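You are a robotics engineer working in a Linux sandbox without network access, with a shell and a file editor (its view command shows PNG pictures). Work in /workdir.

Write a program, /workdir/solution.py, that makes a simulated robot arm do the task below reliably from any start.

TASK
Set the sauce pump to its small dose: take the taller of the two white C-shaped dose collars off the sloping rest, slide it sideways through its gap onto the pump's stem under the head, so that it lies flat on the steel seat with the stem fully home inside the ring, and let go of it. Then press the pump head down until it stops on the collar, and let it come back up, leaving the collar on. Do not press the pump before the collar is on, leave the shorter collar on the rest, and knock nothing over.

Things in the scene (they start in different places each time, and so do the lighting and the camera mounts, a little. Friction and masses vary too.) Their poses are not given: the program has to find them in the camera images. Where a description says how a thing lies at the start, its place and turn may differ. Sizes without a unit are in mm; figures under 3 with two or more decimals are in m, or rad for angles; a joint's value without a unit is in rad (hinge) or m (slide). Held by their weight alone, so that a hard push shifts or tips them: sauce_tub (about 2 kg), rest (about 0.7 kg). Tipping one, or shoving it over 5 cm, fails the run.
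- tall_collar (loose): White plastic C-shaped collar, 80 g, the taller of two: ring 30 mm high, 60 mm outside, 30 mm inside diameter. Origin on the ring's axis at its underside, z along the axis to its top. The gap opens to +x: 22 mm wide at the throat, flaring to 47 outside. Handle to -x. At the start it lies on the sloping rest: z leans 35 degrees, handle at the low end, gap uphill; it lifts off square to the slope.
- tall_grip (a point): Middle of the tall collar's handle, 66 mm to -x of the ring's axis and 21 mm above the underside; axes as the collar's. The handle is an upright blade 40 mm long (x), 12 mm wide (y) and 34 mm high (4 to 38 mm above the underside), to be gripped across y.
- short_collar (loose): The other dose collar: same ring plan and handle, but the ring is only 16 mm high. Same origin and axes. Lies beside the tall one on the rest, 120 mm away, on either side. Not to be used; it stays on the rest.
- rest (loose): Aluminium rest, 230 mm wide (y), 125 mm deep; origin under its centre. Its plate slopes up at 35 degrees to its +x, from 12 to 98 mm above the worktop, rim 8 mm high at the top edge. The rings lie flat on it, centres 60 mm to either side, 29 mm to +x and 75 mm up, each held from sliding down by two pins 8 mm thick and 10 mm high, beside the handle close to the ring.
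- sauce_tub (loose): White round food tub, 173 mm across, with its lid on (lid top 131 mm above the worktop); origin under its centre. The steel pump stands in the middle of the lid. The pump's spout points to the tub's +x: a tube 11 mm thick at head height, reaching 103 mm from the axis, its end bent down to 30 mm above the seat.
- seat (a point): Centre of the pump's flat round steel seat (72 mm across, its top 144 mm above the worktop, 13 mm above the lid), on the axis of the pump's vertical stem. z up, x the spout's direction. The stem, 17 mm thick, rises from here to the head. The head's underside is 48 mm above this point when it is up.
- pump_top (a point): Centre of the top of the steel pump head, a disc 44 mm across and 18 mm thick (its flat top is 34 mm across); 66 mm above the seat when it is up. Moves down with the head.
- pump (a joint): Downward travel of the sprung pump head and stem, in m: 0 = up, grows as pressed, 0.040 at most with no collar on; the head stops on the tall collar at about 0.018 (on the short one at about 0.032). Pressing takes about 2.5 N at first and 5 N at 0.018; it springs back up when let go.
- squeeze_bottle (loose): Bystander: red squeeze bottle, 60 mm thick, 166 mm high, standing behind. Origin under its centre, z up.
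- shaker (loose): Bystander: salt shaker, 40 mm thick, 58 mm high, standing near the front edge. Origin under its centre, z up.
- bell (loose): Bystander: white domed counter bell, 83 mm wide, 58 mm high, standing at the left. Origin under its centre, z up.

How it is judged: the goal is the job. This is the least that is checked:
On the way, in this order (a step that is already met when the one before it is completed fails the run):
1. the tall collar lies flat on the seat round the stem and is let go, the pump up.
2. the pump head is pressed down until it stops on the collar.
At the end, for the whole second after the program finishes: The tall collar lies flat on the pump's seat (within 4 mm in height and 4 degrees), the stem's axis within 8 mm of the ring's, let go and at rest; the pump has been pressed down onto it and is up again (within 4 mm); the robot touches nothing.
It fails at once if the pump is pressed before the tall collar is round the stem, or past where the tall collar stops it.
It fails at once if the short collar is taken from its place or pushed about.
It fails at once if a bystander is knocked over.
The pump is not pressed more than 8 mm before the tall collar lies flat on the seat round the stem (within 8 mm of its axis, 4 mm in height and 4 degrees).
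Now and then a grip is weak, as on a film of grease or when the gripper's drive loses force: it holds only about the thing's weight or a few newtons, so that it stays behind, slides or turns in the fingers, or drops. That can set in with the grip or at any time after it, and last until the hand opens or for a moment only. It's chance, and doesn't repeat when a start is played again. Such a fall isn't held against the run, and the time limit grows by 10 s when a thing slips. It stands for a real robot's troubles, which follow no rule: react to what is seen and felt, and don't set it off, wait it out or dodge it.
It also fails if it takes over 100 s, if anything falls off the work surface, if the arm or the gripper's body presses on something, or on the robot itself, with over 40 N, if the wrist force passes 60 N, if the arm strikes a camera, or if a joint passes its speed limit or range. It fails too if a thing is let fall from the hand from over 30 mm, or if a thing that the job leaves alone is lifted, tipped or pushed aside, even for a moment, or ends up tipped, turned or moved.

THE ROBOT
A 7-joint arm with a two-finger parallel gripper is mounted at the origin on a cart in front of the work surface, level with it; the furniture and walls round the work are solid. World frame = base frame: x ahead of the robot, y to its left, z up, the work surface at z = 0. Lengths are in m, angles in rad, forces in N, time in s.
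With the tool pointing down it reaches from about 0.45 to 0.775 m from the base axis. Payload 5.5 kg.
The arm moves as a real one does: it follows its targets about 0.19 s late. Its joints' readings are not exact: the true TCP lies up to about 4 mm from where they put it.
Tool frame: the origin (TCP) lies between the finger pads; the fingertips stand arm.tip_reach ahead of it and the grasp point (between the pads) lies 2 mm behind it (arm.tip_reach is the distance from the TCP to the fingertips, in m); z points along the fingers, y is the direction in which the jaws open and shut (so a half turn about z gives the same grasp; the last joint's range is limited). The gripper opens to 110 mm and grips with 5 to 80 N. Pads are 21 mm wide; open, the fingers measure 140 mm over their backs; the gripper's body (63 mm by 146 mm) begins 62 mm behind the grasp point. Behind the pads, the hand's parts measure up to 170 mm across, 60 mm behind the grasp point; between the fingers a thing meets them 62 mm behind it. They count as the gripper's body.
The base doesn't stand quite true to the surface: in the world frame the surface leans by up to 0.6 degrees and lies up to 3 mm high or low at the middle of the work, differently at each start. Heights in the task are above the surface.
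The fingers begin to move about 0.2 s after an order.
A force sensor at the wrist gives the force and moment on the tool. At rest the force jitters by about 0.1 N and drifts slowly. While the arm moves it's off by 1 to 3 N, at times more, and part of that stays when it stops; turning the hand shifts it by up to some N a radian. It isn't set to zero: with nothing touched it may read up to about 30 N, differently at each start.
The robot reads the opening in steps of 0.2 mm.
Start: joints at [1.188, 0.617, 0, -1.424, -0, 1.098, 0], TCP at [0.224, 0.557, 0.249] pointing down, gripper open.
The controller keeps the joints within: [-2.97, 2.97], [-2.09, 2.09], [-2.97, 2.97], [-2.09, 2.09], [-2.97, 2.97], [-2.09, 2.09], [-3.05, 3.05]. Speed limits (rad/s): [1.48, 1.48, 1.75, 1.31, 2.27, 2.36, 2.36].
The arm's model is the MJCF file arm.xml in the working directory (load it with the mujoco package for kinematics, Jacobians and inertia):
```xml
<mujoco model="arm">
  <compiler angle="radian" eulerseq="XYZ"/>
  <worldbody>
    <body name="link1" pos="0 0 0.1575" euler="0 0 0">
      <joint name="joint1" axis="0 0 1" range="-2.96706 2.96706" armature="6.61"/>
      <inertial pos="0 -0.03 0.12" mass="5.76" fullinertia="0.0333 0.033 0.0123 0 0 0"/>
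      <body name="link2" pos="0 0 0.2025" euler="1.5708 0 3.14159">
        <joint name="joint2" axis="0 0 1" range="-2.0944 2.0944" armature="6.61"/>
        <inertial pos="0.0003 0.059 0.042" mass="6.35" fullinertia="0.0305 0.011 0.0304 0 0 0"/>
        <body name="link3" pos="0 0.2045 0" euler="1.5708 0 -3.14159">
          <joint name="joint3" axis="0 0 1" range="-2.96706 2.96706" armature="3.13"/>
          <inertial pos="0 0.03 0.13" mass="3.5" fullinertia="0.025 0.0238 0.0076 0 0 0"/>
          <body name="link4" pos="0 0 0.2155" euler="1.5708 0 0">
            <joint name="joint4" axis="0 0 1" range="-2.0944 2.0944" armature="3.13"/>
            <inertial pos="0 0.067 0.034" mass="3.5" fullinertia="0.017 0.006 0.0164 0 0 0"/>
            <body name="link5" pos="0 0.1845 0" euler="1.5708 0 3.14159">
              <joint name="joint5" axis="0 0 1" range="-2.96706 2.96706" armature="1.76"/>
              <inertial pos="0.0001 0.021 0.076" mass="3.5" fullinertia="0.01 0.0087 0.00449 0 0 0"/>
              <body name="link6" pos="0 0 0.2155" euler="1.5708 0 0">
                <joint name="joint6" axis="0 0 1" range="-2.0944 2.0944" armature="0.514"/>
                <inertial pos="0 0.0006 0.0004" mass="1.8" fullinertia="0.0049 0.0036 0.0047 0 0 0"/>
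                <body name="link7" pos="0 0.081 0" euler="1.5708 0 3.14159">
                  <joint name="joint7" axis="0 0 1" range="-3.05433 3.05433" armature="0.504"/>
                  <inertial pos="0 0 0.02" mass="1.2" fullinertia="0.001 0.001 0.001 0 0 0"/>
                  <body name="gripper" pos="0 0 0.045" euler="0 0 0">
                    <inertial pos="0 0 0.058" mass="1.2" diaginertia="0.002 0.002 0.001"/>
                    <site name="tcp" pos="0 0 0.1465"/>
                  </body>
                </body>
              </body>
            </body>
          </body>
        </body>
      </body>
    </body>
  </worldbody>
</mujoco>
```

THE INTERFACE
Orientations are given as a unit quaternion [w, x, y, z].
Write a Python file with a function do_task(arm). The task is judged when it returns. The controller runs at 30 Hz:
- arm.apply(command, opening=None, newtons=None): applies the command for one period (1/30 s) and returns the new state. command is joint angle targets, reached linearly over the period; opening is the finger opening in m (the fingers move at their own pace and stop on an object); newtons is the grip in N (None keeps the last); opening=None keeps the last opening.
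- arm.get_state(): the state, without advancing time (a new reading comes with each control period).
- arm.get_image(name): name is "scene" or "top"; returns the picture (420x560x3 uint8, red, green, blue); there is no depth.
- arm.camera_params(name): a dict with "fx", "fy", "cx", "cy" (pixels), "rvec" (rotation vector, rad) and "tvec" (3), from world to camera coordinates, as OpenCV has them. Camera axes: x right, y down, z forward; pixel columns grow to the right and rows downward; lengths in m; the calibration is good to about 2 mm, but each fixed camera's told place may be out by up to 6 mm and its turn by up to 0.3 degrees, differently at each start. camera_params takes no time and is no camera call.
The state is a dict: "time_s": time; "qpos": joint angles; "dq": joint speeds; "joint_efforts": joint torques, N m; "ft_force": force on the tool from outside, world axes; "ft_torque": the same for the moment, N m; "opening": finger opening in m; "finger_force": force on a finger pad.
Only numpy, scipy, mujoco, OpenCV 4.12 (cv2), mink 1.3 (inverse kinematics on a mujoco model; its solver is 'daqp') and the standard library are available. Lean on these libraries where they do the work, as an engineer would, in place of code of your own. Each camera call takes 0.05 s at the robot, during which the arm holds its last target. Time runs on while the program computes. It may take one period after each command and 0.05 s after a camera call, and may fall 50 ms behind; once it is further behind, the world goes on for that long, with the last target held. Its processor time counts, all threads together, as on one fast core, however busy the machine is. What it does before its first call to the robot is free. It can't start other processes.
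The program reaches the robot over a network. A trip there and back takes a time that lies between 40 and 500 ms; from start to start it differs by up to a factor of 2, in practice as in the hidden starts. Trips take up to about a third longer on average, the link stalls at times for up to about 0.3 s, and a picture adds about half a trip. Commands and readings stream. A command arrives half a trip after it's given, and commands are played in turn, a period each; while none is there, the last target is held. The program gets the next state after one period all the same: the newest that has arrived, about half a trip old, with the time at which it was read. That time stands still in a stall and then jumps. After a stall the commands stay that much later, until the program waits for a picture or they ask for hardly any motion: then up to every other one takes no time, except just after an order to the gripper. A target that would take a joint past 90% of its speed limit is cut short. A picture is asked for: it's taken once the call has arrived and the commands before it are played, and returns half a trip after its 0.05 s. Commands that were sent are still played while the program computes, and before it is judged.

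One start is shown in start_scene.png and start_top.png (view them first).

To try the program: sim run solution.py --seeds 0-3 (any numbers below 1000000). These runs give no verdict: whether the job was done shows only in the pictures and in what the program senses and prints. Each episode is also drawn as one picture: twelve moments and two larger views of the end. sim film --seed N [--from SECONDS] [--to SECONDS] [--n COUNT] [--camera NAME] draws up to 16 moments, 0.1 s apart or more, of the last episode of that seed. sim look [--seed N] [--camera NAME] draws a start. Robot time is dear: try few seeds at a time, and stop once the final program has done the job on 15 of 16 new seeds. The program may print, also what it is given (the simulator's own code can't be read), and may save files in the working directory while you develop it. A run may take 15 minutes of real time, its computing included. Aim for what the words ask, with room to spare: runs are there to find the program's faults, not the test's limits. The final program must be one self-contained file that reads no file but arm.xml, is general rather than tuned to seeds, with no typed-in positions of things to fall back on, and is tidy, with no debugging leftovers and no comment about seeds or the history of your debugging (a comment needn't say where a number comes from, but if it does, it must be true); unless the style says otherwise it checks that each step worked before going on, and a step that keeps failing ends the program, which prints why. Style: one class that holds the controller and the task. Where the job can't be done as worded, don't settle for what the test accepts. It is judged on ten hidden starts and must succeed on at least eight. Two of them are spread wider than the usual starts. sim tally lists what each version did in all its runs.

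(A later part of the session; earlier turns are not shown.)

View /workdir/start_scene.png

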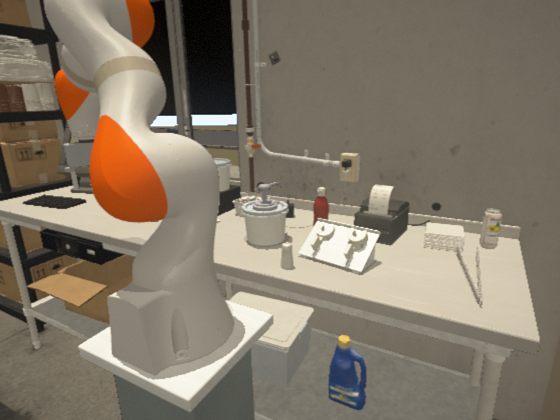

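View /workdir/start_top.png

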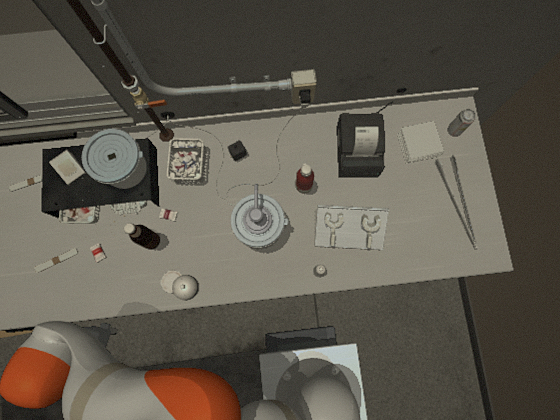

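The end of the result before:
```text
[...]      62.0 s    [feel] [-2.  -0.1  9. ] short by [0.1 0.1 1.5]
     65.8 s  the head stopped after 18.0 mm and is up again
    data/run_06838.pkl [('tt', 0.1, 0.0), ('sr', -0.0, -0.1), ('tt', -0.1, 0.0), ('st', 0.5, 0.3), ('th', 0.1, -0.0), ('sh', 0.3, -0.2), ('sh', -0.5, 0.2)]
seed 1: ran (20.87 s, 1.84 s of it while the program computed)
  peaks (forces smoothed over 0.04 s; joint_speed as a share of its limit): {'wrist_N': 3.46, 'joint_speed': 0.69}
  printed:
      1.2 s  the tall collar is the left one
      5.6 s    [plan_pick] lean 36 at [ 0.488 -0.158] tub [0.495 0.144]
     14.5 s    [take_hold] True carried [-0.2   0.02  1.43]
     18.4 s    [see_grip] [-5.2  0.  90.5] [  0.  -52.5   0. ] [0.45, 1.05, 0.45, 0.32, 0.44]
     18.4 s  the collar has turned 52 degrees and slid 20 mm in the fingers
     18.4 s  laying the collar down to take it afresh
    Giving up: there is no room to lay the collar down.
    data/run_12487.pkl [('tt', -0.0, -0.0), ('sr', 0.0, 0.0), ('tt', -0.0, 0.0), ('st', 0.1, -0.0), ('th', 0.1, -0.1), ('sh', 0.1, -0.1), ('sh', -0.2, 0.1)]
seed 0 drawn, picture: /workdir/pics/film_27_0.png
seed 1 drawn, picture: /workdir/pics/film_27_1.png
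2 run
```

```bash
cd /workdir; cat > dev/pv.py <<'E'
from off import *
import solution as S
def load(f):
    D=pickle.load(open(f,'rb'));fa=Fake(dict(D,top=[D['pics'][0][1]],scene=[D['pics'][1][1]]));t=S.PumpTask(fa);t.survey();t.adopt(D['est']);t.put('tub',t.standing('tub'));t.put('rest',t.standing('rest'));t.put('table',t.on_table((0,0)))
    def view(i):
        n,im,st=D['pics'][i];fa.st=st;fa.ims={n:im};v=t.look(n);t.command=v.q;t.tool_at(v.q+t.joint_error,v.opening);return v
    return D,t,view
def fld(t,v,groups,k=5,half=40):
    w=S.SimpleNamespace(**vars(v));w.image=np.repeat(np.clip(cv2.resize(np.linalg.norm(v.field,axis=2),None,fx=.5,fy=.5,interpolation=cv2.INTER_AREA)*110,0,255).astype(np.uint8)[...,None],3,2);return draw(t,w,groups,k,half)
if __name__=='__main__':
    D,t,view=load('data/run_12487.pkl');v=view(4);G=t.grip_frame(np.radians(36));T=t.tool();t.put_collar(T@np.linalg.inv(G))
    r1=[draw(t,v,['tall'],6,35),fld(t,v,['tall'],6,35),fld(t,t.changes(v),['tall'],6,35)]
    g=t.see_grip(v,G);t.put_collar(T@np.linalg.inv(g));r1.append(draw(t,v,['tall'],6,35))
    D,t,view=load('data/run_06838.pkl');a,b=view(5),view(6);t.put_collar(t.seat(np.radians(89)))
    r2=[draw(t,a,['tall'],6,35),fld(t,t.changes(a),['tall'],6,35),draw(t,b,['tall'],6,35),fld(t,t.changes(b),['tall'],6,35)]
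    for T,n in t.guess_collar(t.changes(a)): print(T[:3,3].round(3),T[:3,2].round(2))
    cv2.imwrite('/tmp/a.png',np.vstack([np.hstack(r1),np.hstack(r2)]))
E
python dev/pv.py
```

View /tmp/a.png

```text
[0.369 0.58  0.033] [ 0.59 -0.81 -0.  ]
[0.41  0.636 0.033] [ 0.74 -0.67 -0.  ]
[0.353 0.565 0.033] [ 0.74 -0.67 -0.  ]
[0.312 0.537 0.033] [ 0.59 -0.81 -0.  ]
[0.407 0.565 0.021] [-0.67  0.74  0.  ]
[0.412 0.303 0.02 ] [-0.81 -0.59 -0.  ]
[0.447 0.664 0.003] [-0. -0.  1.]
```

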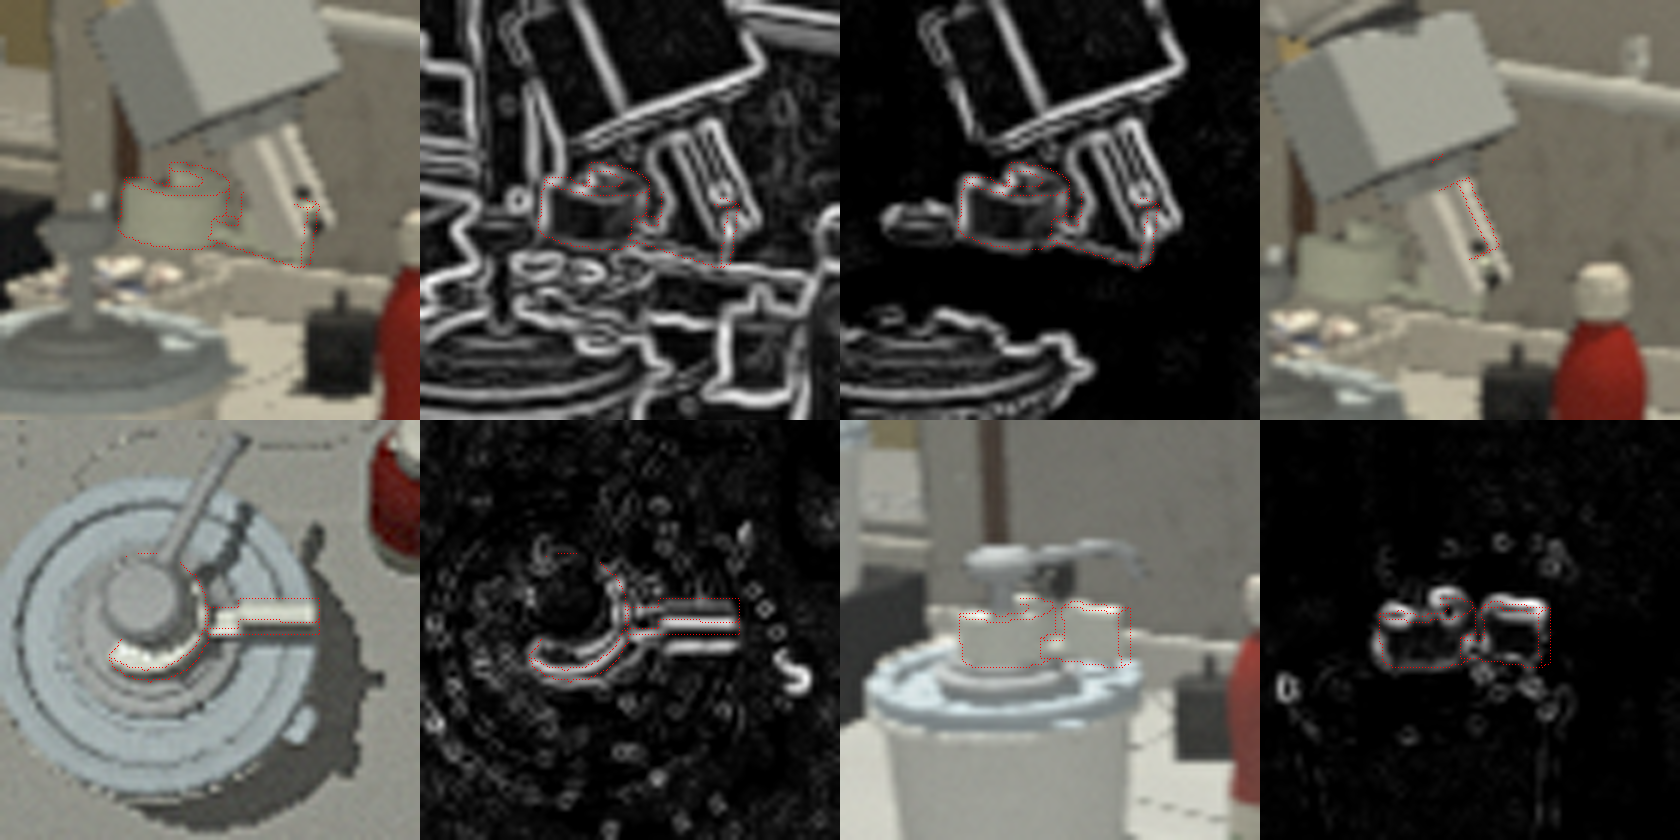

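```bash
cd /workdir; cat > dev/ed.py <<'E'
class Ed:
    def __enter__(s): s.s=open('solution.py').read();return s.rep
    def rep(s,a,b):
        assert s.s.count(a)==1,(s.s.count(a),a); s.s=s.s.replace(a,b)
    def __exit__(s,t,*a):
        if t is None: open('solution.py','w').write(s.s)
E
PYTHONPATH=dev python - <<'E'
from ed import Ed
with Ed() as rep:
    rep('''        if occluded:
            distance''','''        least = 0.6 * np.linalg.norm(weights, axis=1).sum()
        if occluded:
            distance''')
    rep("return self.weighed(points + self.eye(camera), weights)","return self.weighed(points + self.eye(camera), weights, least)")
    rep('''    def weighed(points, weights):
        total = np.linalg.norm(weights, axis=1).sum() + 1e-9
''','''    def weighed(points, weights, least=0.0):
        """Edges whose weights add up to 1; to less if there are fewer than least, as when hidden."""
        total = max(np.linalg.norm(weights, axis=1).sum(), least, 1e-9)
''')
    rep('''        free &= self.mask(top, lambda pixels: np.linalg.norm(pixels - short, axis=2) > 10)
''','''        free &= self.mask(top, lambda pixels: np.linalg.norm(pixels - short, axis=2) > 10)
        arm_side = heading(self.tool()[:3, 3]) - 0.25
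        free &= self.mask(top, lambda pixels: heading(self.at_height("top", pixels, 0).T).T < arm_side)
''')
    rep('''                T, score = self.settle(views, ["tall"], self.put_collar, T, np.eye(3), np.eye(3))
                fits.append((T, score - 0.07))
''','''                propped, score = self.settle(views, ["tall"], self.put_collar, T, np.eye(3), np.eye(3))
                if angle_between(propped[:3, 2], T[:3, 2]) > 0.12 or abs(propped - T)[2, 3] > 0.007:
                    fits.append((propped, score - 0.07))
''')
    rep("SURE = 0.55 ","SURE = 0.5  ")
    rep("        return np.linalg.inv(collar) @ tool if score > MATCH else grip","        return np.linalg.inv(collar) @ tool if score > MATCH else grip")
E
cat > dev/t5.py <<'E'
from pv import *
D,t,view=load('data/run_12487.pkl');v=view(4);G=t.grip_frame(np.radians(36));g=t.see_grip(v,G);print((G@np.linalg.inv(g)).round(3))
D,t,view=load('data/run_06838.pkl');a,b=view(5),view(6);t0=time.process_time();print(t.locate_collar(a,b,None).round(3),time.process_time()-t0)
ims=[]
for f in sorted(glob.glob('data/cap_*')):
    t=S.PumpTask(Fake(pickle.load(open(f,'rb'))));t.survey();C=t.slot(t.standing('rest'),t.side)
    G=t.plan_pick(C);w=t.plan_fitting(G);T=t.plan_showing(w,G);t.command=t.solve(T);out=[]
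    for dr in(0,25,50,85):
        g=G@S.pose(rotvec=(0,0,0));c=S.turn_about(T[:3,3],np.radians(dr)*(T@np.linalg.inv(G))[:3,1])@T@np.linalg.inv(G);t0=time.process_time()
        try: flat,fr=t.plan_laying(np.linalg.inv(c)@T);out.append((*flat[:2,3].round(2).tolist(),round(time.process_time()-t0,1)))
        except RuntimeError as e: out.append(None)
    print(out)
    im=t.first['top'].image[...,::-1].copy()
    for p in t.project('top',t.free_spots()[:120:4]): cv2.circle(im,tuple(p.astype(int).tolist()),1,(0,255,0),-1)
    for P in t.project('top',S.transform(flat,[(-.086,0,0),(0,0,0)])): cv2.circle(im,tuple(P.astype(int).tolist()),9,(0,0,255),1)
    ims.append(im[110:330,130:470])
cv2.imwrite('/tmp/a.png',np.vstack([np.hstack(ims[i:i+5]) for i in range(0,20,5)]))
E
OMP_NUM_THREADS=1 python dev/t5.py
```

View /tmp/a.png

```text
[[ 1.     0.     0.021 -0.001]
 [-0.     1.    -0.     0.   ]
 [-0.021 -0.     1.    -0.002]
 [ 0.     0.     0.     1.   ]]
[[ 0.04  -0.999 -0.     0.58 ]
 [ 0.999  0.04  -0.004  0.16 ]
 [ 0.004  0.     1.     0.139]
 [ 0.     0.     0.     1.   ]] 4.491871130000001
[(0.61, 0.01, 0.1), (0.61, 0.01, 0.1), (0.61, 0.01, 0.1), (0.61, 0.01, 0.1)]
[(0.65, -0.08, 0.1), (0.65, -0.08, 0.1), (0.64, -0.13, 0.1), (0.64, -0.13, 0.1)]
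[(0.42, 0.25, 0.1), (0.42, 0.25, 0.1), (0.42, 0.25, 0.1), (0.42, 0.25, 0.1)]
[(0.44, 0.25, 0.1), (0.44, 0.25, 0.1), (0.44, 0.25, 0.1), (0.44, 0.25, 0.1)]
[(0.61, 0.1, 0.1), (0.61, 0.1, 0.1), (0.61, 0.1, 0.1), (0.61, 0.1, 0.1)]
[(0.58, 0.13, 0.1), (0.58, 0.13, 0.0), (0.58, 0.13, 0.0), (0.58, 0.13, 0.1)]
[(0.6, 0.09, 0.0), (0.6, 0.09, 0.0), (0.6, 0.09, 0.0), (0.6, 0.09, 0.0)]
[(0.54, -0.04, 0.1), (0.54, 0.01, 0.1), (0.54, 0.01, 0.1), (0.54, 0.01, 0.1)]
[(0.67, 0.04, 0.1), (0.67, 0.04, 0.1), (0.67, 0.04, 0.1), (0.67, 0.04, 0.1)]
[(0.52, 0.1, 0.0), (0.52, 0.1, 0.0), (0.52, 0.1, 0.0), (0.52, 0.1, 0.0)]
[(0.6, 0.26, 0.0), (0.6, 0.26, 0.0), (0.6, 0.26, 0.0), (0.6, 0.26, 0.0)]
[(0.62, 0.01, 0.0), (0.62, 0.01, 0.0), (0.62, 0.01, 0.0), (0.62, 0.01, 0.0)]
[(0.56, 0.13, 0.0), (0.56, 0.13, 0.0), (0.56, 0.13, 0.0), (0.56, 0.13, 0.0)]
[(0.61, 0.11, 0.1), (0.61, 0.11, 0.0), (0.61, 0.11, 0.1), (0.61, 0.11, 0.1)]
[(0.45, 0.23, 0.0), (0.45, 0.23, 0.1), (0.45, 0.23, 0.1), (0.45, 0.23, 0.0)]
[(0.51, 0.01, 0.0), (0.51, 0.01, 0.0), (0.51, 0.01, 0.0), (0.51, 0.01, 0.0)]
[(0.41, 0.34, 0.1), (0.41, 0.34, 0.1), (0.41, 0.34, 0.1), (0.41, 0.34, 0.1)]
[(0.54, -0.02, 0.1), (0.54, -0.02, 0.1), (0.54, -0.02, 0.1), (0.54, -0.02, 0.1)]
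[(0.6, 0.0, 0.1), (0.6, 0.0, 0.1), (0.6, 0.0, 0.1), (0.6, 0.0, 0.1)]
[(0.46, -0.19, 0.1), (0.46, -0.19, 0.1), (0.46, -0.19, 0.1), (0.46, -0.19, 0.1)]
```

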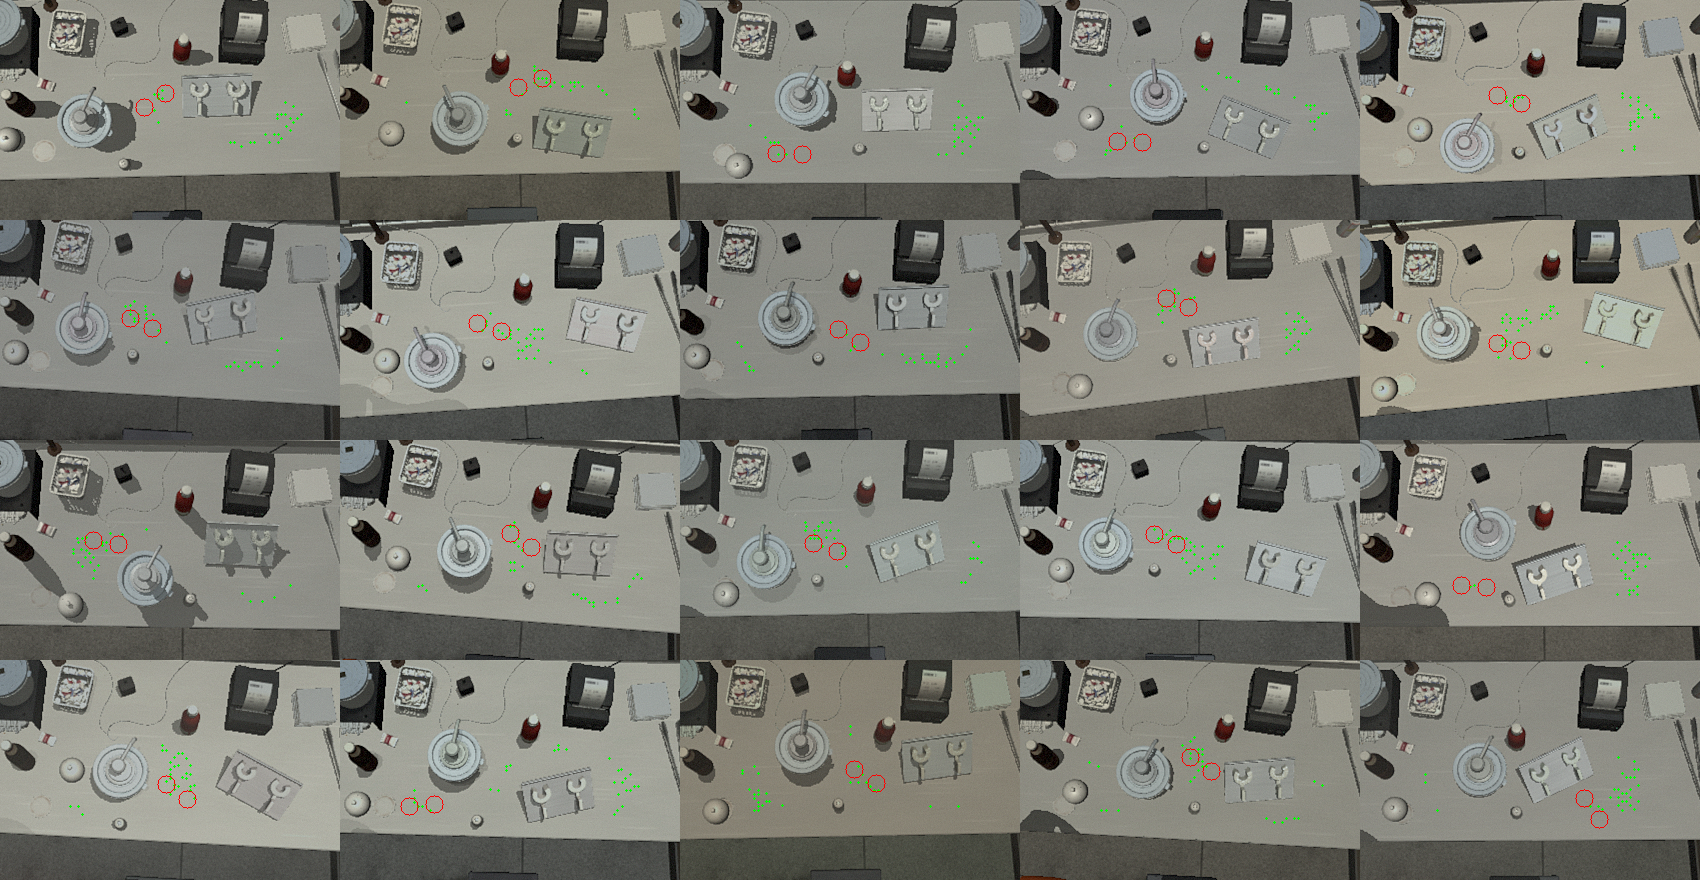

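```bash
cd /workdir; PYTHONPATH=dev python - <<'E'
from ed import Ed
with Ed() as rep:
    rep('''        usable = (radius > 0.47) & (radius < 0.7) & (np.abs(places[:, 1]) < 0.9 * places[:, 0])
''','''        bearing = heading(places.T)
        usable = (radius > 0.48) & (radius < 0.7) & (bearing > -0.7) & (bearing < heading(self.xy["tub"]))
''')
    rep('''                    (self.seat() @ pose(-0.006 * Z), over_tub, [upright, inverted]))''','''                    (self.seat(), over_tub, [upright]),
                    (self.seat() @ pose(-0.012 * Z), over_tub, [upright, inverted]))''')
    rep("np.arange(0, 360, 12)","np.arange(0, 360, 15)")
E
cat solution.py dev/wrap.py dev/probe.py > dev/try.py; sim run dev/try.py --seeds 1,4,5,6,14,16 | grep -v 'feel\]'
```

```text
seed 1: ran (68.83 s, 1.32 s of it while the program computed)
  peaks (forces smoothed over 0.04 s; joint_speed as a share of its limit): {'wrist_N': 21.28, 'joint_speed': 0.7}
  printed:
      1.2 s  the tall collar is the left one
      5.5 s    [plan_pick] lean 36 at [ 0.488 -0.158] tub [0.495 0.144]
     14.5 s    [take_hold] True carried [-0.06 -0.06  1.47]
     18.6 s    [see_grip] [ 0.5  0.  -0.2] [ 0.   1.2 -0. ] [0.53]
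     32.5 s    [slide_on] True yaw 91 pitch 0
     45.2 s  PROBE ring lateral error -0.5 (width 12.3) along -0.5
     53.0 s    [locate_collar] [495.1 142.6 144.1] [ 0.   0.  90.2] rel [-1.1 -0.6  0. ] [-0.   0.  -0.6] [0.56]
     53.0 s  the collar is on the seat
     67.2 s  the head stopped after 18.1 mm and is up again
    data/run_12487.pkl [('tt', -0.0, -0.0), ('sr', 0.0, 0.0), ('tt', -0.0, 0.0), ('st', 0.2, -0.0), ('th', 0.1, -0.1), ('sh', 0.1, -0.0), ('sh', -0.2, 0.0)]
seed 4: ran (74.36 s, 1.66 s of it while the program computed)
  peaks (forces smoothed over 0.04 s; joint_speed as a share of its limit): {'wrist_N': 20.62, 'joint_speed': 0.71}
  printed:
      1.2 s  the tall collar is the right one
      5.9 s    [plan_pick] lean -0 at [ 0.57  -0.392] tub [0.477 0.237]
     16.4 s    [take_hold] True carried [-0.06  0.21  0.79]
     21.4 s    [see_grip] [ 0.4 -0.   1.8] [-0.  -0.2  0. ] [0.48, 0.51, 0.52, 0.52, 0.49]
     36.5 s    [slide_on] True yaw 95 pitch 0
     49.7 s  PROBE ring lateral error 0.6 (width 12.3) along 0.6
     57.9 s    [locate_collar] [474.5 235.9 145.4] [-0.   0.  94.2] rel [-0.5  0.5  0. ] [-0.   0.  -0.4] [0.55]
     57.9 s  the collar is on the seat
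     72.5 s  the head stopped after 18.0 mm and is up again
    data/run_84043.pkl [('tt', 0.1, -0.1), ('sr', -0.1, 0.1), ('tt', -0.1, 0.1), ('st', 0.5, 0.1), ('th', 0.0, -0.1), ('sh', 0.2, 0.0), ('sh', -0.2, -0.1)]
seed 5: ran (67.51 s, 1.41 s of it while the program computed)
  peaks (forces smoothed over 0.04 s; joint_speed as a share of its limit): {'wrist_N': 21.07, 'joint_speed': 0.71}
  printed:
      1.1 s  the tall collar is the right one
      5.4 s    [plan_pick] lean -0 at [ 0.537 -0.186] tub [0.433 0.196]
     15.9 s    [take_hold] True carried [0.01 0.04 0.95]
     20.8 s    [see_grip] [-0.4 -0.   1.1] [ 0. -0. -0.] [0.65]
     33.4 s    [slide_on] True yaw 94 pitch 0
     44.9 s  PROBE ring lateral error -0.8 (width 12.4) along 0.0
     52.4 s    [locate_collar] [432.4 194.9 143.4] [ 0.2 -0.2 92.1] rel [-1.6 -1.4  0. ] [-0. -0. -2.] [0.55]
     52.4 s  the collar is on the seat
     65.9 s  the head stopped after 18.1 mm and is up again
    data/run_36932.pkl [('tt', 0.0, 0.0), ('sr', -0.0, -0.2), ('tt', -0.0, 0.0), ('st', 0.1, 0.2), ('th', -0.0, -0.1), ('sh', 0.2, 0.3), ('sh', -0.3, -0.2)]
seed 6: ran (68.7 s, 1.49 s of it while the program computed)
  peaks (forces smoothed over 0.04 s; joint_speed as a share of its limit): {'wrist_N': 20.49, 'joint_speed': 0.71}
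  printed:
      0.9 s  the tall collar is the right one
      5.1 s    [plan_pick] lean -0 at [ 0.635 -0.237] tub [0.518 0.266]
     15.2 s    [take_hold] True carried [-0.14  0.06  0.52]
     19.8 s    [see_grip] [-3.8 -0.  -3.5] [0. 6. 0.] [0.6]
     19.8 s  the collar has turned 6 degrees and slid 3 mm in the fingers
     21.5 s    [see_grip] [-0.  -0.   1.7] [-0.  -1.2 -0. ] [0.69]
     34.1 s    [slide_on] True yaw 94 pitch 0
     46.0 s  PROBE ring lateral error 0.9 (width 12.3) along -0.7
     53.5 s    [locate_collar] [516.1 263.1 147. ] [ 0.1 -0.1 93.8] rel [-2.3  0.7  0. ] [ 0.   0.  -0.6] [0.58]
     53.5 s  the collar is on the seat
     67.0 s  the head stopped after 18.1 mm and is up again
    data/run_36836.pkl [('tt', -0.1, 0.0), ('sr', 0.1, -0.0), ('tt', -0.0, -0.0), ('st', 0.0, 0.3), ('th', 0.1, -0.0), ('sh', 0.2, 0.1), ('sh', -0.4, 0.0), ('sh', 0.1, -0.2)]
seed 14: stopped at 100.01 s: out of time (100.01 s, 2.02 s of it while the program computed)
  peaks (forces smoothed over 0.04 s; joint_speed as a share of its limit): {'wrist_N': 16.05, 'joint_speed': 0.71}
  printed:
      1.5 s  the tall collar is the left one
      6.4 s    [plan_pick] lean 40 at [ 0.489 -0.019] tub [0.604 0.132]
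     17.5 s    [take_hold] True carried [-0.12 -0.15  0.55]
     18.3 s  laying the collar down to take it afresh
     33.9 s    [locate_collar] [ 455.2 -285.3   -0.6] [ 0. -0. 24.] rel [ 2.3 -1.   0. ] [-0. -0. -1.] [0.98]
     33.9 s    [plan_pick] lean -0 at [ 0.455 -0.285] tub [0.604 0.131]
     44.1 s    [take_hold] True carried [-0.07  0.02  0.97]
     48.4 s    [see_grip] [-3.6 -0.   2.5] [0.  1.4 0. ] [0.59]
     63.5 s    [slide_on] True yaw 87 pitch 0
     76.2 s  PROBE ring lateral error 1.4 (width 11.2) along 2.8
     84.6 s    [locate_collar] [602.4 134.1 143.8] [ 0.  -0.  86.6] rel [3.  1.6 0. ] [ 0.   0.  -0.7] [0.74]
     84.6 s  the collar is on the seat
seed 16: ran (70.67 s, 1.74 s of it while the program computed)
  peaks (forces smoothed over 0.04 s; joint_speed as a share of its limit): {'wrist_N': 17.05, 'joint_speed': 0.7}
  printed:
      1.2 s  the tall collar is the left one
      6.0 s    [plan_pick] lean 40 at [ 0.474 -0.098] tub [0.574 0.18 ]
     15.7 s    [take_hold] True carried [-0.13  0.28  1.11]
     19.8 s    [see_grip] [-1.9  0.  -0.1] [0.  1.3 0. ] [0.68]
     34.7 s    [slide_on] True yaw 90 pitch 9
     45.9 s  PROBE ring lateral error -0.0 (width 9.4) along 0.5
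     53.9 s    [locate_collar] [571.  183.4 146.4] [ 0.   0.1 90.9] rel [2.9 2.  0. ] [0.  0.  0.5] [0.57]
     53.9 s  the collar is on the seat
     69.0 s  the head stopped after 18.0 mm and is up again
    data/run_17720.pkl [('tt', -0.2, 0.0), ('sr', 0.1, 0.1), ('tt', -0.0, 0.0), ('st', 0.1, 0.1), ('th', 0.2, -0.1), ('sh', 0.0, -0.2), ('sh', -0.2, 0.1)]
seed 1 drawn, picture: /workdir/pics/film_33_1.png
seed 4 drawn, picture: /workdir/pics/film_33_4.png
seed 5 drawn, picture: /workdir/pics/film_33_5.png
seed 6 drawn, picture: /workdir/pics/film_33_6.png
seed 14 drawn, picture: /workdir/pics/film_33_14.png
seed 16 drawn, picture: /workdir/pics/film_33_16.png
6 run
```

```bash
cd /workdir; python dev/logv.py data/run_36836.pkl 12.5 19 5 | cut -c1-150; cat > dev/t6.py <<'E'
from pv import *
for f in sorted(glob.glob('data/cap_*'))[14:17:2]:
    t=S.PumpTask(Fake(pickle.load(open(f,'rb'))));t.survey()
    for flip in(0,np.pi):
      G=t.grip_frame(np.radians(40),flip)
      for yaw in(30,60,90,120):
        for p in(0,5,9,13):
            w=S.SimpleNamespace(yaw=np.radians(yaw),pitch=np.radians(p));r=[];q=None
            for pl in((0, 0), (-S.STANDOFF, S.HOVER), (-0.06, 0.06)):
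                q=t.solve(t.fitting_frame(w,G,*pl),q)
                if q is None: r.append(None);continue
                t.tool_at(q,S.OPEN);r.append(round(t.gap(['hand'],S.OBSTACLES)*1000,1))
            print(flip>0,yaw,p,r,q if q is None else q.round(2))
E
python dev/t6.py
```

```text
12.53 [ 576.2 -254.9   59.5] [ 576.15 -254.89   60.04] [-1.4  5.6  2. ] [-0.11  0.77  0.19] 44.0 0.0
12.75 [ 576.2 -254.9   59.5] [ 576.16 -254.9    59.53] [-1.5  5.4  2. ] [-0.11  0.78  0.2 ] 44.0 0.0
12.93 [ 576.2 -254.9   59.5] [ 576.16 -254.9    59.49] [-1.5  5.4  2. ] [-0.11  0.77  0.2 ] 44.0 0.0
13.03 [ 576.2 -254.9   59.5] [ 576.16 -254.89   59.49] [-1.6  5.5  1.9] [-0.11  0.77  0.2 ] 44.0 0.0
13.29 [ 576.2 -254.9   59.5] [ 576.16 -254.91   59.49] [-1.5  5.5  2. ] [-0.12  0.78  0.2 ] 24.1 0.0
13.47 [ 576.2 -254.9   59.5] [ 576.22 -255.     59.56] [-1.8  4.8  3.5] [-0.18  0.59  0.08] 11.8 39.9
13.61 [ 575.7 -255.    60.1] [ 576.22 -255.     59.56] [-1.7  4.8  3.5] [-0.19  0.58  0.07] 11.8 39.9
13.79 [ 573.2 -255.7   63.8] [ 576.22 -255.     59.56] [-1.7  4.6  3.3] [-0.2   0.58  0.07] 11.8 39.9
13.92 [ 570.1 -256.6   68.4] [ 576.22 -255.02   59.56] [-1.8  4.8  3.4] [-0.18  0.58  0.08] 11.8 39.9
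14.12 [ 569.  -256.9   70.1] [ 575.9  -255.07   59.99] [-0.1  4.8  1.4] [-0.24  0.64  0.03] 11.8 39.9
14.3 [ 569.  -256.9   70.1] [ 574.17 -255.52   62.54] [-0.4  5.   1.4] [-0.23  0.65  0.04] 11.8 39.9
14.43 [ 569.  -256.9   70.1] [ 572.05 -256.09   65.62] [-1.6  5.3  1.4] [-0.19  0.8   0.14] 11.8 39.9
14.59 [ 569.  -256.9   70.1] [ 569.81 -256.68   68.87] [-1.6  5.7  1.5] [-0.14  0.9   0.22] 11.8 39.9
14.59 [ 569.  -256.9   70.1] [ 569.81 -256.68   68.87] [-1.6  5.7  1.5] [-0.14  0.9   0.22] 11.8 39.9
14.93 [ 569.  -256.9   70.1] [ 568.97 -256.89   70.08] [-1.6  5.4  1.6] [-0.15  0.85  0.2 ] 12.0 18.9
15.12 [ 569.  -256.9   70.1] [ 568.95 -256.87   70.11] [-1.6  5.6  1.7] [-0.15  0.86  0.19] 12.0 18.9
15.3 [ 569.1 -257.    72.4] [ 568.94 -256.88   70.11] [-1.7  5.5  1.6] [-0.14  0.85  0.2 ] 12.0 18.9
15.44 [ 570.2 -257.4   86.8] [ 568.94 -256.89   70.12] [-1.7  5.6  1.6] [-0.14  0.85  0.19] 12.0 18.9
15.62 [ 571.7 -258.1  107.3] [ 568.94 -256.87   70.18] [-1.7  5.4  1.2] [-0.16  0.88  0.18] 11.8 40.0
15.74 [ 572.5 -258.4  119.1] [ 569.03 -256.88   71.85] [-1.4  5.8  0.5] [-0.15  0.92  0.21] 11.8 40.0
15.97 [ 572.6 -258.5  120.3] [ 570.14 -257.47   87.27] [-2.1  5.6  0.8] [-0.16  0.91  0.21] 11.8 40.0
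16.12 [ 572.4 -259.8  133.8] [ 571.5  -258.13  104.58] [-2.   5.5  2.5] [-0.14  0.86  0.22] 11.8 40.0
16.3 [ 572.4 -260.8  171.9] [ 572.34 -258.42  115.78] [-1.8  4.9  1.3] [-0.15  0.88  0.2 ] 11.8 40.0
16.43 [ 572.6 -258.9  204.9] [ 572.52 -258.45  118.86] [-1.2  5.6  0.9] [-0.15  0.89  0.2 ] 11.8 40.0
16.64 [ 572.6 -258.4  210.5] [ 572.24 -259.44  130.41] [-1.   4.6 -0.9] [-0.16  0.97  0.21] 11.8 40.0
16.76 [ 573.4 -255.3  210.2] [ 572.16 -260.64  150.09] [-1.5  5.  -0.9] [-0.18  0.93  0.19] 11.8 40.0
16.97 [ 576.9 -241.5  208.6] [ 572.59 -260.    192.49] [-1.7  4.8  3.5] [-0.13  0.81  0.2 ] 11.8 40.0
17.05 [ 582.7 -213.1  205.7] [ 572.69 -259.25  202.33] [-2.   5.   2.8] [-0.13  0.8   0.2 ] 11.8 40.0
17.19 [ 588.7 -170.3  202. ] [ 572.8  -257.97  208.6 ] [-1.9  5.1  1.4] [-0.17  0.88  0.2 ] 11.8 40.0
17.47 [ 591.3 -116.9  198.8] [ 575.53 -246.87  209.05] [-1.8  4.3  0.6] [-0.23  0.9   0.15] 11.8 40.0
17.63 [588.3 -58.9 197.7] [ 579.53 -229.16  207.15] [-2.5  4.4  0.6] [-0.26  0.86  0.16] 11.8 40.0
17.77 [579.5  -2.5 199.7] [ 584.35 -203.23  204.61] [-1.   5.1  1.4] [-0.28  0.79  0.14] 11.8 40.0
17.94 [566.8  47.2 204.8] [ 589.85 -156.03  200.86] [-1.7  4.1  0.4] [-0.3   0.68  0.12] 11.8 40.0
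18.11 [553.1  87.1 211.8] [ 591.1  -101.72  198.22] [-1.5  4.2  0.2] [-0.29  0.56  0.1 ] 11.8 40.0
18.3 [541.2 116.1 218.9] [585.42 -35.98 198.07] [-1.   6.   0.6] [-0.22  0.39  0.05] 11.8 40.0
18.43 [532.9 134.1 224.3] [577.36   7.29 200.38] [-1.5  7.1  0.4] [-0.15  0.3   0.02] 11.8 40.0
18.62 [528.7 142.5 227.1] [562.47  60.92 206.79] [-1.3  7.4 -0.1] [-0.02  0.21 -0.03] 11.8 40.0
18.8 [527.8 144.4 227.7] [548.77  98.29 214.22] [-3.1  8.8  1.7] [ 0.09  0.17 -0.08] 11.8 40.0
18.94 [527.8 144.4 227.7] [539.6  119.76 219.83] [-4.2  8.3  0.6] [ 0.16  0.15 -0.1 ] 11.8 40.0
False 30 0 [-3.8, 30.0, 30.0] [ 0.29  0.83 -0.08 -1.28 -0.14  1.71 -0.28]
False 30 5 [0.1, 30.0, 30.0] [ 0.28  0.77 -0.07 -1.35 -0.13  1.6  -0.28]
False 30 9 [3.7, 30.0, 30.0] [ 0.27  0.73 -0.06 -1.41 -0.12  1.52 -0.28]
False 30 13 [7.4, 30.0, 30.0] [ 0.25  0.69 -0.06 -1.47 -0.11  1.43 -0.28]
False 60 0 [-3.8, 30.0, 30.0] [ 0.39  0.81 -0.21 -1.32 -0.35  1.52 -0.73]
False 60 5 [0.1, 30.0, 30.0] [ 0.36  0.77 -0.19 -1.37 -0.32  1.44 -0.74]
False 60 9 [3.6, 30.0, 30.0] [ 0.34  0.73 -0.17 -1.41 -0.29  1.38 -0.75]
False 60 13 [7.3, 30.0, 30.0] [ 0.31  0.7  -0.16 -1.45 -0.26  1.31 -0.77]
False 90 0 [-3.8, 15.2, 30.0] [ 0.5   0.8  -0.34 -1.39 -0.47  1.21 -1.12]
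False 90 5 [0.1, 11.2, 30.0] [ 0.44  0.77 -0.3  -1.4  -0.42  1.17 -1.16]
False 90 9 [3.7, 9.6, 30.0] [ 0.4   0.74 -0.28 -1.41 -0.38  1.14 -1.2 ]
False 90 13 [7.4, 8.9, 30.0] [ 0.35  0.73 -0.25 -1.42 -0.34  1.11 -1.24]
False 120 0 [-3.8, 15.2, 30.0] [ 0.59  0.78 -0.47 -1.46 -0.48  0.83 -1.51]
False 120 5 [0.1, 11.0, 30.0] [ 0.51  0.76 -0.4  -1.44 -0.42  0.84 -1.6 ]
False 120 9 [3.7, 9.3, 30.0] [ 0.44  0.75 -0.34 -1.41 -0.37  0.86 -1.66]
False 120 13 [7.4, 8.4, 30.0] [ 0.38  0.75 -0.29 -1.39 -0.32  0.88 -1.73]
True 30 0 [-3.8, 30.0, 30.0] [ 0.29  0.83 -0.08 -1.28 -0.14  1.71  2.86]
True 30 5 [0.1, 30.0, 30.0] [ 0.28  0.77 -0.07 -1.35 -0.13  1.6   2.86]
True 30 9 [3.7, 30.0, 30.0] [ 0.27  0.73 -0.06 -1.41 -0.12  1.52  2.86]
True 30 13 [7.4, 30.0, 30.0] [ 0.25  0.69 -0.06 -1.47 -0.11  1.43  2.86]
True 60 0 [-3.8, 30.0, 30.0] [ 0.39  0.81 -0.21 -1.32 -0.35  1.52  2.41]
True 60 5 [0.1, 30.0, 30.0] [ 0.36  0.77 -0.19 -1.37 -0.32  1.44  2.4 ]
True 60 9 [3.6, 30.0, 30.0] [ 0.34  0.73 -0.17 -1.41 -0.29  1.38  2.39]
True 60 13 [7.3, 30.0, 30.0] [ 0.31  0.7  -0.16 -1.45 -0.26  1.31  2.37]
True 90 0 [-3.8, 15.2, 30.0] [ 0.5   0.8  -0.34 -1.39 -0.47  1.21  2.02]
True 90 5 [0.1, 11.2, 30.0] [ 0.44  0.77 -0.3  -1.4  -0.42  1.17  1.98]
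True 90 9 [3.7, 9.6, 30.0] [ 0.4   0.74 -0.28 -1.41 -0.38  1.14  1.94]
True 90 13 [7.4, 8.9, 30.0] [ 0.35  0.73 -0.25 -1.42 -0.34  1.11  1.9 ]
True 120 0 [-3.8, 15.2, 30.0] [ 0.59  0.78 -0.47 -1.46 -0.48  0.83  1.63]
True 120 5 [0.1, 11.0, 30.0] [ 0.51  0.76 -0.4  -1.44 -0.42  0.84  1.55]
True 120 9 [3.7, 9.3, 30.0] [ 0.44  0.75 -0.34 -1.41 -0.37  0.86  1.48]
True 120 13 [7.4, 8.4, 30.0] [ 0.38  0.75 -0.29 -1.39 -0.32  0.88  1.42]
False 30 0 [-3.8, 30.0, 30.0] [ 0.35  0.79 -0.05 -1.35 -0.1   1.69 -0.2 ]
False 30 5 [0.1, 30.0, 30.0] [ 0.35  0.74 -0.05 -1.42 -0.1   1.59 -0.2 ]
False 30 9 [3.7, 30.0, 30.0] [ 0.34  0.69 -0.05 -1.48 -0.09  1.5  -0.2 ]
False 30 13 [7.4, 30.0, 30.0] [ 0.33  0.65 -0.04 -1.53 -0.08  1.42 -0.2 ]
False 60 0 [-3.8, 30.0, 30.0] [ 0.46  0.78 -0.18 -1.38 -0.33  1.53 -0.65]
False 60 5 [0.1, 30.0, 30.0] [ 0.44  0.73 -0.17 -1.43 -0.3   1.45 -0.66]
False 60 9 [3.6, 30.0, 30.0] [ 0.41  0.7  -0.16 -1.48 -0.28  1.38 -0.67]
False 60 13 [7.3, 30.0, 30.0] [ 0.38  0.66 -0.14 -1.52 -0.25  1.31 -0.68]
False 90 0 [-3.8, 30.0, 30.0] [ 0.57  0.76 -0.32 -1.44 -0.47  1.24 -1.04]
False 90 5 [0.1, 30.0, 30.0] [ 0.52  0.73 -0.29 -1.46 -0.42  1.19 -1.08]
False 90 9 [3.7, 30.0, 30.0] [ 0.48  0.71 -0.26 -1.48 -0.39  1.16 -1.11]
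False 90 13 [7.4, 30.0, 30.0] [ 0.44  0.69 -0.23 -1.49 -0.34  1.12 -1.15]
False 120 0 [-3.8, 7.1, 30.0] [ 0.67  0.75 -0.46 -1.51 -0.51  0.87 -1.42]
False 120 5 [-2.2, 10.7, 30.0] [ 0.6   0.73 -0.39 -1.49 -0.45  0.87 -1.5 ]
False 120 9 [-0.5, 14.0, 30.0] [ 0.53  0.72 -0.34 -1.48 -0.4   0.88 -1.57]
False 120 13 [0.8, 17.6, 30.0] [ 0.47  0.71 -0.29 -1.46 -0.34  0.89 -1.63]
True 30 0 [-3.8, 30.0, 30.0] [ 0.35  0.79 -0.05 -1.35 -0.1   1.69  2.94]
True 30 5 [0.1, 30.0, 30.0] [ 0.35  0.74 -0.05 -1.42 -0.1   1.59  2.94]
True 30 9 [3.7, 30.0, 30.0] [ 0.34  0.69 -0.05 -1.48 -0.09  1.5   2.94]
True 30 13 [7.4, 30.0, 30.0] [ 0.33  0.65 -0.04 -1.53 -0.08  1.42  2.94]
True 60 0 [-3.8, 30.0, 30.0] [ 0.46  0.78 -0.18 -1.38 -0.33  1.53  2.5 ]
True 60 5 [0.1, 30.0, 30.0] [ 0.44  0.73 -0.17 -1.43 -0.3   1.45  2.49]
True 60 9 [3.6, 30.0, 30.0] [ 0.41  0.7  -0.16 -1.48 -0.28  1.38  2.47]
True 60 13 [7.3, 30.0, 30.0] [ 0.38  0.66 -0.14 -1.52 -0.25  1.31  2.46]
True 90 0 [-3.8, 30.0, 30.0] [ 0.57  0.76 -0.32 -1.44 -0.47  1.24  2.1 ]
True 90 5 [0.1, 30.0, 30.0] [ 0.52  0.73 -0.29 -1.46 -0.42  1.19  2.06]
True 90 9 [3.7, 30.0, 30.0] [ 0.48  0.71 -0.26 -1.48 -0.39  1.16  2.03]
True 90 13 [7.4, 30.0, 30.0] [ 0.44  0.69 -0.23 -1.49 -0.34  1.12  1.99]
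True 120 0 [-3.8, 7.1, 30.0] [ 0.67  0.75 -0.46 -1.51 -0.51  0.87  1.72]
True 120 5 [-2.2, 10.7, 30.0] [ 0.6   0.73 -0.39 -1.49 -0.45  0.87  1.64]
True 120 9 [-0.5, 14.0, 30.0] [ 0.53  0.72 -0.34 -1.48 -0.4   0.88  1.57]
True 120 13 [0.8, 17.6, 30.0] [ 0.47  0.71 -0.29 -1.46 -0.34  0.89  1.51]
```

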